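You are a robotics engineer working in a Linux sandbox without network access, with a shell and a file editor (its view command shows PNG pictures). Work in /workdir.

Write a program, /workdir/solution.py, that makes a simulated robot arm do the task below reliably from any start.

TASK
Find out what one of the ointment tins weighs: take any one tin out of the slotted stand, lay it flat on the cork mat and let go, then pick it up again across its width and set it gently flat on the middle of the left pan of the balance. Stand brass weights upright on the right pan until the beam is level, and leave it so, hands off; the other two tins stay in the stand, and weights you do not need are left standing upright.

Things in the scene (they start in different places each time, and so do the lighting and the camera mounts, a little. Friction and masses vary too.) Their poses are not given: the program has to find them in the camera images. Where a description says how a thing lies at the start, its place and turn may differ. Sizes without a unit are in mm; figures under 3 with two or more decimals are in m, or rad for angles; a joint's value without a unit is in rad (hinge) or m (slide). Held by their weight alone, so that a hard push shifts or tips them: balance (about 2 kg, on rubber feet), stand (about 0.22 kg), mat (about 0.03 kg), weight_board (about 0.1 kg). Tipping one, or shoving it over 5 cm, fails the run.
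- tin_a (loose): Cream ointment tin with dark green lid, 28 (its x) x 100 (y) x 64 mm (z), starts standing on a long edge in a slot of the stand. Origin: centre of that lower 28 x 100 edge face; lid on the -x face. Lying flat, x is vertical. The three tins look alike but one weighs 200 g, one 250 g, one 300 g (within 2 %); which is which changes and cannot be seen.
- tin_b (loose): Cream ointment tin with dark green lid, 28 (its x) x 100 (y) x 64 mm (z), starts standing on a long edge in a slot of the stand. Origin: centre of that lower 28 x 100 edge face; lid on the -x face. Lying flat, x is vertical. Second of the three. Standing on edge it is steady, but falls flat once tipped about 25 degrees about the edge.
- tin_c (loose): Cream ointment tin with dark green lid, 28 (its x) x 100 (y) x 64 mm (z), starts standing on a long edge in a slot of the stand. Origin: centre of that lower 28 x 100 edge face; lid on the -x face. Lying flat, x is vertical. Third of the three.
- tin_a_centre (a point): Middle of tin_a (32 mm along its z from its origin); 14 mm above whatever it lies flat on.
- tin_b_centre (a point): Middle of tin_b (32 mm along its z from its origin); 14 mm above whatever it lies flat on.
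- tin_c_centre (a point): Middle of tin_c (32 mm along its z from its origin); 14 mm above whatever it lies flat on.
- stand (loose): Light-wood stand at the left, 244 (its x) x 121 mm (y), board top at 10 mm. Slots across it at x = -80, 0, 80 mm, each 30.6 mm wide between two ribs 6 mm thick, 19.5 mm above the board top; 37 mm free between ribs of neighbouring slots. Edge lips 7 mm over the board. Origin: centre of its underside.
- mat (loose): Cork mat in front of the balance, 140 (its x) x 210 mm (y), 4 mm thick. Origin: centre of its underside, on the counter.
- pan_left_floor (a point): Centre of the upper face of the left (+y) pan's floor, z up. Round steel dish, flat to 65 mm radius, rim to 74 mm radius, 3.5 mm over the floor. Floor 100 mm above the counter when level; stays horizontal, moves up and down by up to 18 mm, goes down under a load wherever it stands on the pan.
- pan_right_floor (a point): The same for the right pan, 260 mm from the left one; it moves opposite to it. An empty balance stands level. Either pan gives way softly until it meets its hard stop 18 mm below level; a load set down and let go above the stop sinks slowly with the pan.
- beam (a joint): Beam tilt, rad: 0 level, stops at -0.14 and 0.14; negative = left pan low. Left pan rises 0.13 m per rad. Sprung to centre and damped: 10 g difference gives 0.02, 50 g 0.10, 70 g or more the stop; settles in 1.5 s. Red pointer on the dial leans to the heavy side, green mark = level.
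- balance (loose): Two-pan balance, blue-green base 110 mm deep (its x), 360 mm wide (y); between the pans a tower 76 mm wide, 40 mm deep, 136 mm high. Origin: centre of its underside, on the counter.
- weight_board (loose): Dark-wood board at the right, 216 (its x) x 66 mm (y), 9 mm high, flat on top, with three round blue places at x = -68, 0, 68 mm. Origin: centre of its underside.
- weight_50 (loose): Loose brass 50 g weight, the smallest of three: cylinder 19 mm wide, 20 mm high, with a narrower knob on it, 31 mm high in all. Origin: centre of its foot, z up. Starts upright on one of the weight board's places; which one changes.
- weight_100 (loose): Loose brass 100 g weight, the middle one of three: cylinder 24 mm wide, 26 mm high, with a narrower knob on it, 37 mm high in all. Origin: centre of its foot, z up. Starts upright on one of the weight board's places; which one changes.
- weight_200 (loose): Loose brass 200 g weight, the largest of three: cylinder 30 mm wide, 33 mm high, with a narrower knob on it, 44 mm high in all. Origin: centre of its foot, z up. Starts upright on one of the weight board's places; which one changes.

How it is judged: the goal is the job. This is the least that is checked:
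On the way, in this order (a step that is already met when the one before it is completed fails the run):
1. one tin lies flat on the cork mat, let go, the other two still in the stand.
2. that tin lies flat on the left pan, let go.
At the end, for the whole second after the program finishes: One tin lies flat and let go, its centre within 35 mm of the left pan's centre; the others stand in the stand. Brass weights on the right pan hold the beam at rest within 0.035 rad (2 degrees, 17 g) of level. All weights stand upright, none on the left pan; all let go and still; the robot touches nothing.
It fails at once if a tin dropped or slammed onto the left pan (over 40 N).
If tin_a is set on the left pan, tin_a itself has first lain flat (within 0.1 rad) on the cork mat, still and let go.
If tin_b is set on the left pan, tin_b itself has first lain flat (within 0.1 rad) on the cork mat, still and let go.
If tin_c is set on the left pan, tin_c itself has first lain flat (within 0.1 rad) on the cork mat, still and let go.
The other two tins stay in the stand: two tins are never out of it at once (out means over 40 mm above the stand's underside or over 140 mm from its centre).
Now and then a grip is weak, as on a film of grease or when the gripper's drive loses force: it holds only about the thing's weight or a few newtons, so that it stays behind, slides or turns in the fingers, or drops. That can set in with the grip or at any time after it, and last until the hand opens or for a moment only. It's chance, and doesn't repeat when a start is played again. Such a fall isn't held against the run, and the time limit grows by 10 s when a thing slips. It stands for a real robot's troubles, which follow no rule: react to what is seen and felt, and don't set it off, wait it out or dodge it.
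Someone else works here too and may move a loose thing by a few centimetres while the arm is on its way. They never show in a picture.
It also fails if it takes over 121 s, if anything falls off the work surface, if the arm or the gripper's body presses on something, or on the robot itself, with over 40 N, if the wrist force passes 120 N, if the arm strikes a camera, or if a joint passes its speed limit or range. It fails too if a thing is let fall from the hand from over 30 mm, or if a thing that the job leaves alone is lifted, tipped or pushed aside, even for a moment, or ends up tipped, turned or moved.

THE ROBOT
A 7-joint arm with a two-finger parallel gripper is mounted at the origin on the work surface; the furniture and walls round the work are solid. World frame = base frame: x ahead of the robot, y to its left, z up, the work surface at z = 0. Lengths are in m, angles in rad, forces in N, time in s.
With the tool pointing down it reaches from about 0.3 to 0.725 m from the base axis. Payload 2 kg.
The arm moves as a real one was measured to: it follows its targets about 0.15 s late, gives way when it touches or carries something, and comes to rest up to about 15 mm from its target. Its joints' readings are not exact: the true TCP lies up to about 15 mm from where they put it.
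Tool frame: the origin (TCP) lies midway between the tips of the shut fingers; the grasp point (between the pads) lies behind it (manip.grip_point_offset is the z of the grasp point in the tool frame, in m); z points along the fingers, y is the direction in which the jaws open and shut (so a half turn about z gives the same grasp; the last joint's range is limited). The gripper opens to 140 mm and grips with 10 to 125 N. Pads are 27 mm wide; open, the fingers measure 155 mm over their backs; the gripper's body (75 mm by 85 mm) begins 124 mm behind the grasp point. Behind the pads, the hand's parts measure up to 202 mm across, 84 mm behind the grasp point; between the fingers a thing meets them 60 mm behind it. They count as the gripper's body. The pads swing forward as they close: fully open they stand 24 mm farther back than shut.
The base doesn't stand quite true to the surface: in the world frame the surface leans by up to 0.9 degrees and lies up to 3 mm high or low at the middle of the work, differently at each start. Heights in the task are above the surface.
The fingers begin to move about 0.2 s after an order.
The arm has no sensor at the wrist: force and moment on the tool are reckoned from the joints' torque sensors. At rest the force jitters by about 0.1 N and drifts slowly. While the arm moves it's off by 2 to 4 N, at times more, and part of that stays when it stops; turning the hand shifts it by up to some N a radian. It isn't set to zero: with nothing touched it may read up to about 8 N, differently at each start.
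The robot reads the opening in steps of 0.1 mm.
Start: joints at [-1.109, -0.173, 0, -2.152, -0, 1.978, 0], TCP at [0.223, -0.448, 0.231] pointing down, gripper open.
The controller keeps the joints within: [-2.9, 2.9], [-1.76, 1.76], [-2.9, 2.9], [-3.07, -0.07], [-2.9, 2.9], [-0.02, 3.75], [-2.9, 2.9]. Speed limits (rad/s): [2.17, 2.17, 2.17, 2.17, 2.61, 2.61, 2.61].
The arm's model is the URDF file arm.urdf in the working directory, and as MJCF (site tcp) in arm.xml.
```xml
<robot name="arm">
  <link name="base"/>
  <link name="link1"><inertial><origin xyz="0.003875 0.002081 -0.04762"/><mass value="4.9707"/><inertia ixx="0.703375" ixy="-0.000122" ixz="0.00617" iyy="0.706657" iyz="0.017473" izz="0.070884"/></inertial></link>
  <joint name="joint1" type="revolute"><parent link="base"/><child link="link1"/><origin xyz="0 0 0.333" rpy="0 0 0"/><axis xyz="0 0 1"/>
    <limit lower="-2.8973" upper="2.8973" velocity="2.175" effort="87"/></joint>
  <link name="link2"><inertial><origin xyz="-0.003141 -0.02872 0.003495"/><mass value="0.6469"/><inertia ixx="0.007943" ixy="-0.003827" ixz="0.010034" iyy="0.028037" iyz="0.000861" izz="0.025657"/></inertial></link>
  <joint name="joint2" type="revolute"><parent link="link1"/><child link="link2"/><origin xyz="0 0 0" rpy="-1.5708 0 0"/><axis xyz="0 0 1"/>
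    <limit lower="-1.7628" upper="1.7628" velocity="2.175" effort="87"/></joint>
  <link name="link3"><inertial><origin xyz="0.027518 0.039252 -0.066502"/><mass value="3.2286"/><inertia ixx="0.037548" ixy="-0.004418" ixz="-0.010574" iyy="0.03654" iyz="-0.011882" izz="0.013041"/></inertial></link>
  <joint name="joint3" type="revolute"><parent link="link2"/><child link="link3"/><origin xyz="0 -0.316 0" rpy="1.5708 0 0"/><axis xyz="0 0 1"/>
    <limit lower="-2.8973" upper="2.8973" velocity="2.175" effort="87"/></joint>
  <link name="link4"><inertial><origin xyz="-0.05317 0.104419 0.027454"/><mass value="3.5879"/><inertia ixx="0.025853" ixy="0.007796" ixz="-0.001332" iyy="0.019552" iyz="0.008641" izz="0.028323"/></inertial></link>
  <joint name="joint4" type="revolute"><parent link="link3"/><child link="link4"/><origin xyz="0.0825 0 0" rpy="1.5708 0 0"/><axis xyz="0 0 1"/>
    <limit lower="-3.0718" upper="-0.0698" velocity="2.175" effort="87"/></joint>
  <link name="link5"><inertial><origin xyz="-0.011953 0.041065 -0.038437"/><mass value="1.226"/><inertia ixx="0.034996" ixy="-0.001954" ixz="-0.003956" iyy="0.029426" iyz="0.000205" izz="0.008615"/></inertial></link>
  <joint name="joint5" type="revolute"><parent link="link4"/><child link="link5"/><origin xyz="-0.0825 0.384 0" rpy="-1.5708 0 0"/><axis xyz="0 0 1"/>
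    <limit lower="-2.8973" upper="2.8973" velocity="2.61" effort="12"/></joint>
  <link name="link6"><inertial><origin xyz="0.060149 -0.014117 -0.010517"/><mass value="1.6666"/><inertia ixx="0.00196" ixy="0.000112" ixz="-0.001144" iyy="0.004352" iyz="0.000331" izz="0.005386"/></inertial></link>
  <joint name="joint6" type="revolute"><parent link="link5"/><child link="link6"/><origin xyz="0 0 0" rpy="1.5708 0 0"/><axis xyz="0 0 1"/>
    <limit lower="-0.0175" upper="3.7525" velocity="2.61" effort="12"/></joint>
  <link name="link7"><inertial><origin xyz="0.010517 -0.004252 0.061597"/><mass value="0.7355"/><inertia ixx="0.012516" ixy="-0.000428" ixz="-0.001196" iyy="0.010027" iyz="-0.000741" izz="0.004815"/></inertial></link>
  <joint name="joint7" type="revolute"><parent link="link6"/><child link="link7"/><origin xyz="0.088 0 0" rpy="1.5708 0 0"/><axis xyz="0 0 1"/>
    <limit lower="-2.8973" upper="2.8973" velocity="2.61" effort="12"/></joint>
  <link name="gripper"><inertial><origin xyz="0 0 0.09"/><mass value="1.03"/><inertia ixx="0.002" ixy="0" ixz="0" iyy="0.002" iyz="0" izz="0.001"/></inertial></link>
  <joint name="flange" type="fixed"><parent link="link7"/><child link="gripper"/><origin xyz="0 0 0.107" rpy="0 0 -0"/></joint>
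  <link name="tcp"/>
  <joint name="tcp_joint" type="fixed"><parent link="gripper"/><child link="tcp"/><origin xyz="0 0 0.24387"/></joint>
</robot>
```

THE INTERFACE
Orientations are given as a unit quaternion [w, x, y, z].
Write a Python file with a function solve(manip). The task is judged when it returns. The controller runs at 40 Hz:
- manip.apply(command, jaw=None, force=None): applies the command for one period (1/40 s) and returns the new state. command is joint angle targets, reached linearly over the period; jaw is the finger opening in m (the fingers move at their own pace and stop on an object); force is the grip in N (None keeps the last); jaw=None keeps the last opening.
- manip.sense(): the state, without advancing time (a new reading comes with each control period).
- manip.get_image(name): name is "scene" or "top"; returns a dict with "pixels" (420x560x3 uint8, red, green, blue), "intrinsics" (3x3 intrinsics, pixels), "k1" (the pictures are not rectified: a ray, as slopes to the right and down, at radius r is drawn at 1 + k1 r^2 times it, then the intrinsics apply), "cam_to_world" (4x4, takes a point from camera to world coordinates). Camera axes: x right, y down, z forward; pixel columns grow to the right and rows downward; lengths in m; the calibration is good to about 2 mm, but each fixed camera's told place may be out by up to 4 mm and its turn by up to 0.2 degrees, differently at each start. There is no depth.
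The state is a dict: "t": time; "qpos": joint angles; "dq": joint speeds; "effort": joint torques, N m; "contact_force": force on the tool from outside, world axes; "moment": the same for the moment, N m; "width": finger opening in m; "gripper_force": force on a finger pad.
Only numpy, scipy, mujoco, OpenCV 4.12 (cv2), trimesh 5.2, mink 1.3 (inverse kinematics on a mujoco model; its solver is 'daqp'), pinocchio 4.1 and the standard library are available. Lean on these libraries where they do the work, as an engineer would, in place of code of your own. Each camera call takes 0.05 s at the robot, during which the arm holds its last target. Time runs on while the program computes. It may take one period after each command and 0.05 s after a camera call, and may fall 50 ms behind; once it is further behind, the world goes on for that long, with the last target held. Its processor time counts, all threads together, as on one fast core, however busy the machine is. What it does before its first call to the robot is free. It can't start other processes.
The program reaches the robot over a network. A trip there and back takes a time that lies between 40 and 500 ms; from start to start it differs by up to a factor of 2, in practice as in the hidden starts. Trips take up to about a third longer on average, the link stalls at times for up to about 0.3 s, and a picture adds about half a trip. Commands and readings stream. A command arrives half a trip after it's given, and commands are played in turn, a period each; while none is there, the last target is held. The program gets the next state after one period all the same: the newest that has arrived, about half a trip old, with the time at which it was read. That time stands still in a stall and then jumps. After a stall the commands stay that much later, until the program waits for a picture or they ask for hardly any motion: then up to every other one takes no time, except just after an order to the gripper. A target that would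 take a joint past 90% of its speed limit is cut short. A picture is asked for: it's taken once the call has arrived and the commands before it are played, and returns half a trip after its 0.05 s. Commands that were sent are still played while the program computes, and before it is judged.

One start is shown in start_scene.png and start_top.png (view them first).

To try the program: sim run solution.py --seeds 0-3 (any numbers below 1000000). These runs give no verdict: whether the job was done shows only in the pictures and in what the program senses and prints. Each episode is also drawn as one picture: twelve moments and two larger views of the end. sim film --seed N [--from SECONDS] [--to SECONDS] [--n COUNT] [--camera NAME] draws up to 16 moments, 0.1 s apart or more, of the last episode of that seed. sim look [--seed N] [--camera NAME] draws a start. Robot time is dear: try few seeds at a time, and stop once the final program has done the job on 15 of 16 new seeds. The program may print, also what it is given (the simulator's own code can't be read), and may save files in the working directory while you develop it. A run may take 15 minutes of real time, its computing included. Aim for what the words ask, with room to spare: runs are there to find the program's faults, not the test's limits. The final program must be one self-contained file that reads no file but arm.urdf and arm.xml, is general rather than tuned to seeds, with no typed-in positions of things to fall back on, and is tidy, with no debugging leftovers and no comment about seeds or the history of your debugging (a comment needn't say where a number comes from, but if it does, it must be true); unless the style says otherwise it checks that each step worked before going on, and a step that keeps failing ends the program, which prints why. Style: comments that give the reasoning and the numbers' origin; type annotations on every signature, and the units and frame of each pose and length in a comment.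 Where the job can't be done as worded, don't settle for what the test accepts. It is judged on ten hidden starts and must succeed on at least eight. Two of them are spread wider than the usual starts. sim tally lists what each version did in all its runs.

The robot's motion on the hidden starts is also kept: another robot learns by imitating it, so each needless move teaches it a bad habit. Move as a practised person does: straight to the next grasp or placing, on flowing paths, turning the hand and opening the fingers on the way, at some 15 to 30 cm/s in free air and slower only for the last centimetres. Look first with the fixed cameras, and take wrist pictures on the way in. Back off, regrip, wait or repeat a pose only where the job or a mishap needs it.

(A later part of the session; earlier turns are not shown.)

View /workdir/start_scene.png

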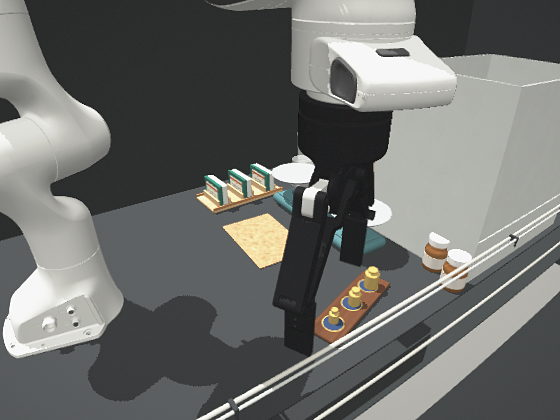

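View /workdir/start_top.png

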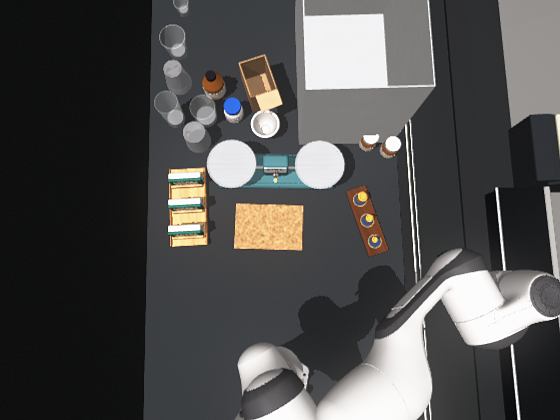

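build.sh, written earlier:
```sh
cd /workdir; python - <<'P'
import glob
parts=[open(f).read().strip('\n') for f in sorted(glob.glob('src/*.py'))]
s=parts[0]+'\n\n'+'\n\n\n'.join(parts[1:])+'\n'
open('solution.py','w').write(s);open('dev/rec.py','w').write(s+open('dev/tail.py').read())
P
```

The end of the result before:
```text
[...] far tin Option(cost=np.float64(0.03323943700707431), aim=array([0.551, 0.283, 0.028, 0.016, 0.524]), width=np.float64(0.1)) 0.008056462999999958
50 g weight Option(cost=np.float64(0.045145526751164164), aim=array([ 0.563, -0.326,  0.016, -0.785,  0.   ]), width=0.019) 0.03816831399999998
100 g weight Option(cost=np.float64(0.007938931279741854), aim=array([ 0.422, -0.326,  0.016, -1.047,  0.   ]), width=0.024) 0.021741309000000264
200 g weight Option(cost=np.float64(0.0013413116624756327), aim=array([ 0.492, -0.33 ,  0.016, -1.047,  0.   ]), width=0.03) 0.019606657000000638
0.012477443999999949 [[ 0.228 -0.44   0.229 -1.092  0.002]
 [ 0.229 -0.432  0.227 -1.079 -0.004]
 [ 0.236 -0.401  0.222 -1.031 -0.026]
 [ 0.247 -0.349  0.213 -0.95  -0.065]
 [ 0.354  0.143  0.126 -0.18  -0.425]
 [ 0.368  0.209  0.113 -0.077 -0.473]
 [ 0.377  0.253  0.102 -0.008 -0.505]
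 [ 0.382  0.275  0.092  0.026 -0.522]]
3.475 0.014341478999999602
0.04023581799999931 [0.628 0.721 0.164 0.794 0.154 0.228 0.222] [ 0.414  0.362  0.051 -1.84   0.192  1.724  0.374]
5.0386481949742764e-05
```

```bash
cd /workdir; python - <<'E'
s=open('src/70_job.py').read()
a=s.index('        """The tin nearest');b=s.index("    # ---- the plan")
s=s[:a]+'''        """The tin that is easiest to take; of equally easy ones the nearer."""
        options = {name: self.planner.plan_grasp(name) for name in TINS}
        costs = {name: option.cost + 0.2 * option.aim[0]
                 for name, option in options.items() if option is not None}
        if not costs:
            raise Failure("no tin can be reached")
        return min(costs, key=costs.get)

'''+s[b:]
open('src/70_job.py','w').write(s)
E
python -m cProfile -s tottime dev/t1.py | grep -E "^time|tottime" -A0;  python -m cProfile -s tottime dev/t1.py | grep -A22 tottime; env | grep -i thread
```

```bash
cd /workdir; sh dev/build.sh; sim run dev/rec.py --seeds 1; python dev/ev.py $(ls -t data/r_* | head -1)
```

```text
time 1.755826072 [0.61, 0.54, 0.61, 0.95, 0.95, 0.55, 0.59, 0.39, 0.58, 0.76, 0.59, 0.53, 0.97, 0.7, 0.69, 0.36, 0.72, 0.5, 0.7, 0.48, 0.7, 0.41, 0.72, 0.33, 0.35, 0.44, 0.71, 0.74, 0.34, 0.29, 0.74]
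--
time 0.9993764429999996 [0.78, 0.78, 0.77, 0.95, 0.54, 0.95, 0.57, 0.44, 0.4, 0.77, 0.54, 0.54, 0.96, 0.68, 0.72, 0.4, 0.69, 0.47, 0.69, 0.46, 0.71, 0.42, 0.72, 0.35, 0.3, 0.42, 0.71, 0.67, 0.39, 0.22, 0.74]
--
   ncalls  tottime  percall  cumtime  percall filename:lineno(function)
   ncalls  tottime  percall  cumtime  percall filename:lineno(function)
    24688    0.258    0.000    0.258    0.000 {scaleAdd}
     9039    0.246    0.000    0.246    0.000 {Rodrigues}
    18792    0.204    0.000    0.204    0.000 {method 'reduce' of 'numpy.ufunc' objects}
       56    0.146    0.003    0.146    0.003 {copyMakeBorder}
     1396    0.112    0.000    0.311    0.000 <string>:123(entry)
     8446    0.106    0.000    0.159    0.000 _index_tricks_impl.py:344(__getitem__)
      500    0.093    0.000    0.586    0.001 <string>:350(outline)
        1    0.074    0.074    0.074    0.074 {imwrite}
       28    0.073    0.003    0.073    0.003 {split}
     4528    0.057    0.000    0.073    0.000 <string>:303(project)
      872    0.051    0.000    0.053    0.000 shape_base.py:295(hstack)
      589    0.046    0.000    0.046    0.000 {built-in method marshal.loads}
  106/103    0.046    0.000    0.049    0.000 {built-in method _imp.create_dynamic}
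      148    0.045    0.000    0.633    0.004 <string>:413(slide)
        1    0.044    0.044    0.044    0.044 {built-in method numpy.ascontiguousarray}
    531/3    0.041    0.000    0.554    0.185 <string>:535(forward)
     2956    0.041    0.000    0.041    0.000 <string>:109(local)
      328    0.040    0.000    0.040    0.000 <string>:387(clarity)
   106/87    0.034    0.000    0.070    0.001 {built-in method _imp.exec_dynamic}
        4    0.033    0.008    0.033    0.008 {resize}
     3227    0.032    0.000    0.207    0.000 <string>:280(base_pose)
    11056    0.032    0.000    0.044    0.000 _twodim_base_impl.py:176(eye)
```

```text
seed 1: ran (91.03 s, 4.36 s of it while the program computed)
  peaks (forces smoothed over 0.04 s; joint_speed as a share of its limit): {'wrist_N': 13.36, 'joint_speed': 0.65}
  printed:
    near tin: it slipped out of the fingers
    Stopped: the fingers do not open.
    data/r_220071580.pkl
seed 1 drawn, picture: /workdir/pics/film_4_1.png
1 run
  0.0 p1 sight_hand  144ms d=[7.6, 6.0, -4.3] [0.74]
  0.0 p1 survey      1239ms  [0.61, 0.54, 0.61, 0.95, 0.95, 0.55, 0.59, 0.39, 0.58, 0.76, 0.59, 0.53]
  0.0 p1 plan_grasp    7ms near tin cost 0.032 [402.6, 269.6, 27.8] yaw -2 tilt 30 
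  0.0 p1 plan_grasp   15ms middle tin cost 0.126 [482.2, 272.8, 27.8] yaw 178 tilt -30 
  0.0 p1 plan_grasp    8ms far tin cost 0.032 [561.8, 268.9, 27.8] yaw -2 tilt 30 
  0.0 p1 plan_grasp    7ms near tin cost 0.032 [402.6, 269.6, 27.8] yaw -2 tilt 30 
  0.0 p1 plan_way     11ms top 0.224 
 15.9 p2 look          6ms ('scene',) err [0.2, 0.4, 0.3, -0.4, -1.9, 1.3] w=132.0 gf=0.0 
 15.9 p2 sight_hand   48ms d=[-0.2, 0.6, 0.9] [0.57]
 15.9 p2 track        20ms stand True d=[1.5, 2.4, 0.0] beam 0.000 [0.73]
 15.9 p2 track        39ms near tin True d=[-1.5, -4.1, 0.0] beam 0.000 [0.66, 0.66, 0.3]
 15.9 p2 plan_grasp    8ms near tin cost 0.000 [402.5, 267.3, 27.8] yaw -2 tilt 30 
 15.9 p2 plan_way      3ms top 0.097 
 17.9 p2 await_grip   10ms w=98.2 gf=56.3 err [1.4, 1.9, 1.1, 1.6, -3.9, 2.6] 
 17.9 p2 plan_place  179ms near tin mat cost 0.081 [428.9, 74.7, 13.0] yaw -77 tilt -60 
 17.9 p2 plan_way     23ms top 0.082 
 22.3 p3 look          6ms ('top',) err [0.3, -1.5, -0.4, -3.6, -1.1, 2.8] w=98.2 gf=55.0 
 22.3 p3 sight_hand   51ms d=[0.1, 0.1, -1.6] [0.68]
 22.3 p3 track_held   12ms near tin [1.2, 0.0, 2.6, 0.0, 0.8, -0.0] [0.66]
 22.3 p3 track         3ms mat True d=[-0.3, 0.2, 0.0] beam 0.000 [0.94]
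 22.3 p3 plan_place   16ms near tin mat cost 0.003 [427.6, 70.2, 15.4] yaw -78 tilt -60 
 22.3 p3 plan_way      7ms top 0.046 
 23.8 p3 open_fingers   6ms err [1.3, -1.6, 0.6, -3.3, -2.5, 1.4] 
 23.8 p3 plan_grasp   18ms near tin cost 0.047 [430.0, 59.0, 7.4] yaw 12 tilt 0 
 23.8 p3 plan_way     19ms top 0.069 
 26.6 p4 look          4ms ('scene',) err [0.7, -0.6, -0.1, -0.8, -1.3, 1.8] w=96.0 gf=0.0 
 26.6 p4 sight_hand   46ms d=[-0.0, 0.1, 0.0] [0.68]
 26.6 p4 track         8ms mat True d=[0.8, -0.2, 0.0] beam 0.000 [0.97]
 26.6 p4 track        44ms near tin True d=[4.9, 2.6, 0.0] beam 0.000 [0.57, 0.57, 0.57]
 26.6 p4 plan_grasp    7ms near tin cost 0.000 [436.0, 61.5, 7.4] yaw 13 tilt 0 
 26.6 p4 plan_way      3ms top 0.054 
 28.5 p4 await_grip    6ms w=61.8 gf=52.7 err [1.4, 0.0, 0.8, 1.0, -4.0, 3.4] 
 28.5 p4 plan_place   58ms near tin left pan None 
 28.5 p4 plan_place   20ms near tin mat cost 0.001 [432.5, 59.2, 8.2] yaw 13 tilt 0 
 28.5 p4 plan_way      7ms top 0.057 
 30.2 p5 look          5ms ('scene',) err [0.3, 0.7, 0.7, -0.8, -2.7, 2.0] w=61.8 gf=52.5 
 30.2 p5 sight_hand   47ms d=[0.2, 0.1, 0.1] [0.65]
 30.2 p5 track_held   11ms near tin [-3.2, 0.0, -1.1, 0.0, -41.6, 0.0] [0.58]
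 30.2 p5 track         8ms mat True d=[0.1, 0.0, 0.0] beam 0.000 [0.97]
 30.2 p5 plan_place   16ms near tin mat cost 0.000 [436.3, 59.9, 7.3] yaw 13 tilt 3 
 30.2 p5 plan_way      4ms top 0.043 
 31.8 p5 open_fingers   8ms err [1.8, 0.5, 4.1, -1.0, -4.5, 0.5] 
 31.8 p5 plan_grasp   11ms near tin cost 0.000 [431.4, 58.8, 7.4] yaw 13 tilt 0 
 31.8 p5 plan_way      3ms top 0.066 
 33.4 p6 look          6ms ('scene',) err [1.0, 0.9, 0.3, 2.0, 1.4, 1.1] w=96.0 gf=0.0 
 33.4 p6 sight_hand   69ms d=[-0.0, 0.0, 0.1] [0.66]
 33.4 p6 track         8ms mat True d=[-0.1, -0.1, 0.0] beam 0.000 [0.97]
 33.4 p6 track        59ms near tin True d=[4.5, 6.2, 0.0] beam 0.000 [0.57, 0.57, 0.57]
 33.4 p6 plan_grasp    7ms near tin cost 0.000 [435.9, 64.9, 7.4] yaw 13 tilt 0 
 33.4 p6 plan_way      4ms top 0.054 
 35.4 p6 await_grip   11ms w=61.8 gf=54.5 err [0.9, 0.1, 0.4, 0.5, -4.1, 1.2] 
 35.4 p6 plan_place   44ms near tin left pan None 
 35.4 p6 plan_place   15ms near tin mat cost 0.002 [432.2, 58.9, 7.8] yaw 13 tilt 0 
 35.4 p6 plan_way      4ms top 0.057 
 37.0 p7 look          6ms ('scene',) err [0.8, -0.8, 0.7, -1.3, -2.4, -0.6] w=61.8 gf=52.6 
 37.0 p7 sight_hand   74ms d=[0.1, 0.0, 0.1] [0.66]
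 37.0 p7 track_held   16ms near tin [-2.3, 0.0, -1.5, 0.0, -24.8, 0.0] [0.57]
 37.0 p7 track         7ms mat True d=[0.1, 0.0, 0.0] beam 0.000 [0.97]
 37.0 p7 plan_place   15ms near tin mat cost 0.000 [435.0, 59.5, 6.4] yaw 13 tilt 2 
 37.0 p7 plan_way      3ms top 0.043 
 38.6 p7 open_fingers  11ms err [1.6, -0.6, 4.0, -2.2, -5.0, 0.6] 
 38.6 p7 plan_grasp    6ms near tin cost 0.000 [431.6, 58.7, 7.4] yaw 13 tilt 0 
 38.6 p7 plan_way      7ms top 0.066 
 40.5 p8 look          7ms ('scene',) err [1.0, -0.7, 0.2, -1.3, 0.2, 0.6] w=96.0 gf=0.0 
 40.5 p8 sight_hand   77ms d=[0.0, 0.0, 0.0] [0.66]
 40.5 p8 track        12ms mat True d=[-0.1, -0.1, 0.0] beam 0.000 [0.97]
 40.5 p8 track        71ms near tin True d=[4.0, 4.7, 0.0] beam 0.000 [0.57, 0.56, 0.56]
 40.5 p8 plan_grasp   15ms near tin cost 0.000 [435.6, 63.4, 7.4] yaw 13 tilt 0 
 40.5 p8 plan_way      3ms top 0.054 
 42.4 p8 await_grip   11ms w=61.8 gf=52.9 err [1.5, 0.2, 0.7, 0.3, -4.3, 1.1] 
 42.4 p8 plan_place   48ms near tin left pan None 
 42.4 p8 plan_place   19ms near tin mat cost 0.001 [433.0, 59.0, 8.1] yaw 13 tilt 0 
 42.4 p8 plan_way      7ms top 0.057 
 44.0 p9 look          5ms ('scene',) err [0.6, -0.5, 0.8, -1.6, -2.7, -0.8] w=61.8 gf=52.6 
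 44.0 p9 sight_hand   46ms d=[0.1, 0.0, 0.0] [0.66]
 44.0 p9 track_held   11ms near tin [-2.4, 0.0, -1.5, 0.0, -21.6, 0.0] [0.57]
 44.0 p9 track         7ms mat True d=[0.1, 0.0, 0.0] beam 0.000 [0.97]
 44.0 p9 plan_place   16ms near tin mat cost 0.000 [435.8, 59.6, 6.6] yaw 13 tilt 1 
 44.0 p9 plan_way      3ms top 0.043 
 45.6 p9 open_fingers   6ms err [1.5, -0.4, 4.0, -2.1, -4.8, 0.4] 
 45.6 p9 plan_grasp    7ms near tin cost 0.000 [431.8, 58.7, 7.4] yaw 13 tilt 0 
 45.6 p9 plan_way      4ms top 0.066 
 47.3 p10 look          4ms ('scene',) err [0.9, -0.6, 0.2, -1.8, -0.1, 0.2] w=96.0 gf=0.0 
 47.3 p10 sight_hand   62ms d=[-0.0, -0.0, 0.0] [0.66]
 47.3 p10 track         7ms mat True d=[-0.1, -0.0, 0.0] beam 0.000 [0.97]
 47.3 p10 track        56ms near tin True d=[3.9, 4.8, 0.0] beam 0.000 [0.57, 0.56, 0.57]
 47.3 p10 plan_grasp   11ms near tin cost 0.000 [435.5, 63.4, 7.4] yaw 13 tilt 0 
 47.3 p10 plan_way      4ms top 0.054 
 49.2 p10 await_grip    7ms w=61.8 gf=53.2 err [1.2, 0.1, 0.7, -0.0, -3.9, 1.2] 
 49.2 p10 plan_place   39ms near tin left pan None 
 49.2 p10 plan_place   15ms near tin mat cost 0.001 [432.9, 58.9, 8.1] yaw 13 tilt 0 
 49.2 p10 plan_way      8ms top 0.057 
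 50.8 p11 look          5ms ('scene',) err [0.6, -0.6, 0.8, -1.9, -2.8, -0.6] w=61.8 gf=52.6 
 50.8 p11 sight_hand   47ms d=[0.1, 0.0, 0.0] [0.66]
 50.8 p11 track_held   11ms near tin [-2.3, 0.0, -1.6, 0.0, -17.1, 0.0] [0.58]
 50.8 p11 track         7ms mat True d=[0.1, 0.0, 0.0] beam 0.000 [0.97]
 50.8 p11 plan_place   16ms near tin mat cost 0.000 [435.5, 59.4, 6.5] yaw 13 tilt 1 
 50.8 p11 plan_way      3ms top 0.043 
 52.3 p11 open_fingers  10ms err [1.5, -0.3, 3.8, -1.9, -4.8, 0.3] 
 52.3 p11 plan_grasp    8ms near tin cost 0.000 [431.9, 58.6, 7.4] yaw 13 tilt 0 
 52.3 p11 plan_way      4ms top 0.066 
 54.1 p12 look          6ms ('scene',) err [0.9, -0.6, 0.1, -2.2, -0.1, 0.1] w=96.0 gf=0.0 
 54.1 p12 sight_hand   53ms d=[0.0, -0.0, 0.0] [0.65]
 54.1 p12 track        11ms mat True d=[-0.1, -0.0, 0.0] beam 0.000 [0.97]
 54.1 p12 track        67ms near tin True d=[3.8, 4.9, 0.0] beam 0.000 [0.56, 0.57, 0.57]
 54.1 p12 plan_grasp   12ms near tin cost 0.000 [435.6, 63.5, 7.4] yaw 13 tilt 0 
 54.1 p12 plan_way      3ms top 0.054 
 56.0 p12 await_grip   11ms w=61.8 gf=53.1 err [1.3, -0.0, 0.7, -0.3, -4.0, 1.4] 
 56.0 p12 plan_place   43ms near tin left pan None 
 56.0 p12 plan_place   16ms near tin mat cost 0.001 [433.1, 58.9, 8.1] yaw 13 tilt 0 
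 56.0 p12 plan_way      4ms top 0.057 
 57.5 p13 look          5ms ('scene',) err [0.7, -0.7, 0.8, -2.2, -2.7, -0.4] w=61.8 gf=52.6 
 57.5 p13 sight_hand   52ms d=[0.1, 0.0, 0.0] [0.66]
 57.5 p13 track_held   11ms near tin [-2.2, 0.0, -1.6, 0.0, -16.1, 0.0] [0.57]
 57.5 p13 track         8ms mat True d=[0.1, 0.0, 0.0] beam 0.000 [0.97]
 57.5 p13 plan_place   16ms near tin mat cost 0.000 [435.6, 59.4, 6.6] yaw 13 tilt 1 
 57.5 p13 plan_way      3ms top 0.043 
 59.1 p13 open_fingers  10ms err [1.6, -0.4, 3.6, -2.0, -4.8, 0.4] 
 59.1 p13 plan_grasp    7ms near tin cost 0.000 [432.0, 58.6, 7.4] yaw 13 tilt 0 
 59.1 p13 plan_way      8ms top 0.066 
 60.8 p14 look          7ms ('scene',) err [0.8, -0.7, 0.2, -2.5, -0.5, 0.1] w=96.0 gf=0.0 
 60.8 p14 sight_hand   49ms d=[-0.0, -0.0, -0.0] [0.65]
 60.8 p14 track         8ms mat True d=[-0.1, -0.0, 0.0] beam 0.000 [0.97]
 60.8 p14 track        51ms near tin True d=[3.7, 4.8, 0.0] beam 0.000 [0.56, 0.56, 0.57]
 60.8 p14 plan_grasp    8ms near tin cost 0.000 [435.6, 63.4, 7.4] yaw 12 tilt 0 
 60.8 p14 plan_way      3ms top 0.054 
 62.6 p14 await_grip   14ms w=61.8 gf=53.0 err [1.2, -0.2, 0.6, -0.6, -4.2, 1.6] 
 62.6 p14 plan_place   43ms near tin left pan None 
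 62.6 p14 plan_place   19ms near tin mat cost 0.001 [433.0, 58.8, 8.0] yaw 12 tilt 0 
 62.6 p14 plan_way      4ms top 0.057 
 64.3 p15 look          8ms ('scene',) err [0.7, -0.8, 0.9, -2.6, -2.9, -0.2] w=61.8 gf=52.6 
 64.3 p15 sight_hand   68ms d=[0.1, 0.0, 0.0] [0.65]
 64.3 p15 track_held   15ms near tin [-2.4, 0.0, -1.8, 0.0, -12.1, 0.0] [0.57]
 64.3 p15 track        12ms mat True d=[0.1, 0.0, 0.0] beam 0.000 [0.97]
 64.3 p15 plan_place   24ms near tin mat cost 0.000 [435.7, 59.3, 6.3] yaw 12 tilt 1 
 64.3 p15 plan_way      3ms top 0.043 
 65.8 p15 open_fingers  10ms err [1.5, -0.4, 3.6, -2.0, -4.7, 0.4] 
 65.8 p15 plan_grasp    8ms near tin cost 0.000 [432.1, 58.5, 7.4] yaw 12 tilt 0 
 65.8 p15 plan_way      7ms top 0.066 
 67.5 p16 look         13ms ('scene',) err [0.7, -0.8, 0.2, -2.9, -0.8, 0.0] w=96.0 gf=0.0 
 67.5 p16 sight_hand   91ms d=[-0.0, -0.0, -0.0] [0.65]
 67.5 p16 track         3ms mat True d=[-0.1, -0.0, 0.0] beam 0.000 [0.97]
 67.5 p16 track        72ms near tin True d=[3.8, 4.8, 0.0] beam 0.000 [0.57, 0.56, 0.57]
 67.5 p16 plan_grasp    7ms near tin cost 0.000 [435.8, 63.3, 7.4] yaw 13 tilt 0 
 67.5 p16 plan_way      3ms top 0.054 
 69.4 p16 await_grip   12ms w=61.8 gf=54.7 err [1.2, -0.4, 0.7, -1.0, -4.3, 3.9] 
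 69.4 p16 plan_place   59ms near tin left pan None 
 69.4 p16 plan_place   24ms near tin mat cost 0.001 [433.0, 58.7, 8.1] yaw 13 tilt 0 
 69.4 p16 plan_way     11ms top 0.057 
 71.0 p17 look          7ms ('scene',) err [0.6, -0.9, 0.8, -3.2, -2.9, 0.2] w=61.8 gf=52.6 
 71.0 p17 sight_hand   87ms d=[0.1, 0.0, -0.0] [0.66]
 71.0 p17 track_held   32ms near tin [-2.5, 0.0, -1.5, 0.0, -16.6, 0.0] [0.58]
 71.0 p17 track        11ms mat True d=[0.1, 0.0, 0.0] beam 0.000 [0.97]
 71.0 p17 plan_place   28ms near tin mat cost 0.000 [435.8, 59.3, 6.6] yaw 13 tilt 1 
 71.0 p17 plan_way      8ms top 0.043 
 72.6 p17 open_fingers   9ms err [1.5, -0.6, 3.6, -3.0, -4.8, 1.0] 
 72.6 p17 plan_grasp   11ms near tin cost 0.000 [432.2, 58.5, 7.4] yaw 13 tilt 0 
 72.6 p17 plan_way      3ms top 0.066 
 74.3 p18 look          6ms ('scene',) err [0.9, -1.0, 0.3, -3.6, -0.5, 0.6] w=96.0 gf=0.0 
 74.3 p18 sight_hand   49ms d=[-0.0, -0.0, -0.0] [0.66]
 74.3 p18 track         7ms mat True d=[-0.1, -0.1, 0.0] beam 0.000 [0.97]
 74.3 p18 track        56ms near tin True d=[3.6, 4.4, 0.0] beam 0.000 [0.56, 0.57, 0.56]
 74.3 p18 plan_grasp   12ms near tin cost 0.000 [435.6, 62.8, 7.4] yaw 14 tilt 0 
 74.3 p18 plan_way      3ms top 0.054 
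 76.2 p18 await_grip   18ms w=61.8 gf=53.1 err [1.4, -0.3, 0.7, -1.5, -4.3, -2.3] 
 76.2 p18 plan_place   68ms near tin left pan None 
 76.2 p18 plan_place   38ms near tin mat cost 0.001 [433.3, 58.7, 8.1] yaw 14 tilt 0 
 76.2 p18 plan_way      3ms top 0.057 
 77.9 p19 look          6ms ('scene',) err [0.6, -1.0, 0.8, -3.7, -3.0, 0.6] w=61.8 gf=52.8 
 77.9 p19 sight_hand   86ms d=[0.1, 0.0, 0.0] [0.67]
 77.9 p19 track_held   15ms near tin [-2.4, 0.0, -1.5, 0.0, -29.4, 0.0] [0.57]
 77.9 p19 track        11ms mat True d=[0.1, 0.0, 0.0] beam 0.000 [0.97]
 77.9 p19 plan_place   32ms near tin mat cost 0.000 [436.1, 59.4, 6.7] yaw 14 tilt 2 
 77.9 p19 plan_way      7ms top 0.043 
 79.3 p19 open_fingers  11ms err [1.5, -0.3, 2.9, -1.8, -4.4, 0.6] 
 79.3 p19 plan_grasp   14ms near tin cost 0.000 [432.2, 58.4, 7.4] yaw 14 tilt 0 
 79.3 p19 plan_way      4ms top 0.066 
 81.0 p20 look          7ms ('scene',) err [1.0, -0.2, 0.1, 0.1, 0.7, 0.7] w=96.0 gf=0.0 
 81.0 p20 sight_hand   56ms d=[-0.0, -0.0, 0.0] [0.66]
 81.0 p20 track         7ms mat True d=[-0.1, -0.0, 0.0] beam 0.000 [0.97]
 81.0 p20 track        47ms near tin True d=[3.1, 4.6, 0.0] beam 0.000 [0.57, 0.57, 0.57]
 81.0 p20 plan_grasp    7ms near tin cost 0.000 [435.2, 63.0, 7.4] yaw 13 tilt 0 
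 81.0 p20 plan_way      3ms top 0.054 
 82.9 p20 await_grip   18ms w=61.8 gf=53.1 err [1.3, 0.4, 0.7, 1.1, -3.7, 0.6] 
 82.9 p20 plan_place   51ms near tin left pan None 
 82.9 p20 plan_place   19ms near tin mat cost 0.001 [433.4, 58.7, 8.1] yaw 13 tilt 0 
 82.9 p20 plan_way      4ms top 0.057 
 84.5 p21 look          5ms ('scene',) err [2.0, -0.0, 2.6, -0.1, -5.0, -1.5] w=0.0 gf=0.0 
 84.5 p21 is_still_there  47ms near tin True [0.61, 0.62, 0.61]
 84.5 p21 plan_grasp   11ms near tin cost 0.000 [434.3, 67.8, 7.4] yaw 14 tilt 0 
 84.5 p21 plan_way      3ms top 0.084 
 86.3 p22 look          7ms ('scene',) err [0.3, -0.3, -0.1, -1.3, -1.1, 1.7] w=0.0 gf=0.0 
 86.3 p22 sight_hand   70ms d=[0.0, 0.0, 0.0] [0.67]
 86.3 p22 track        12ms mat True d=[0.1, 0.0, 0.0] beam 0.000 [0.97]
 86.3 p22 track        68ms near tin True d=[0.0, -0.0, 0.0] beam 0.000 [0.62, 0.62, 0.61]
 86.3 p22 plan_grasp   11ms near tin cost 0.000 [434.4, 67.8, 7.4] yaw 14 tilt 0
```

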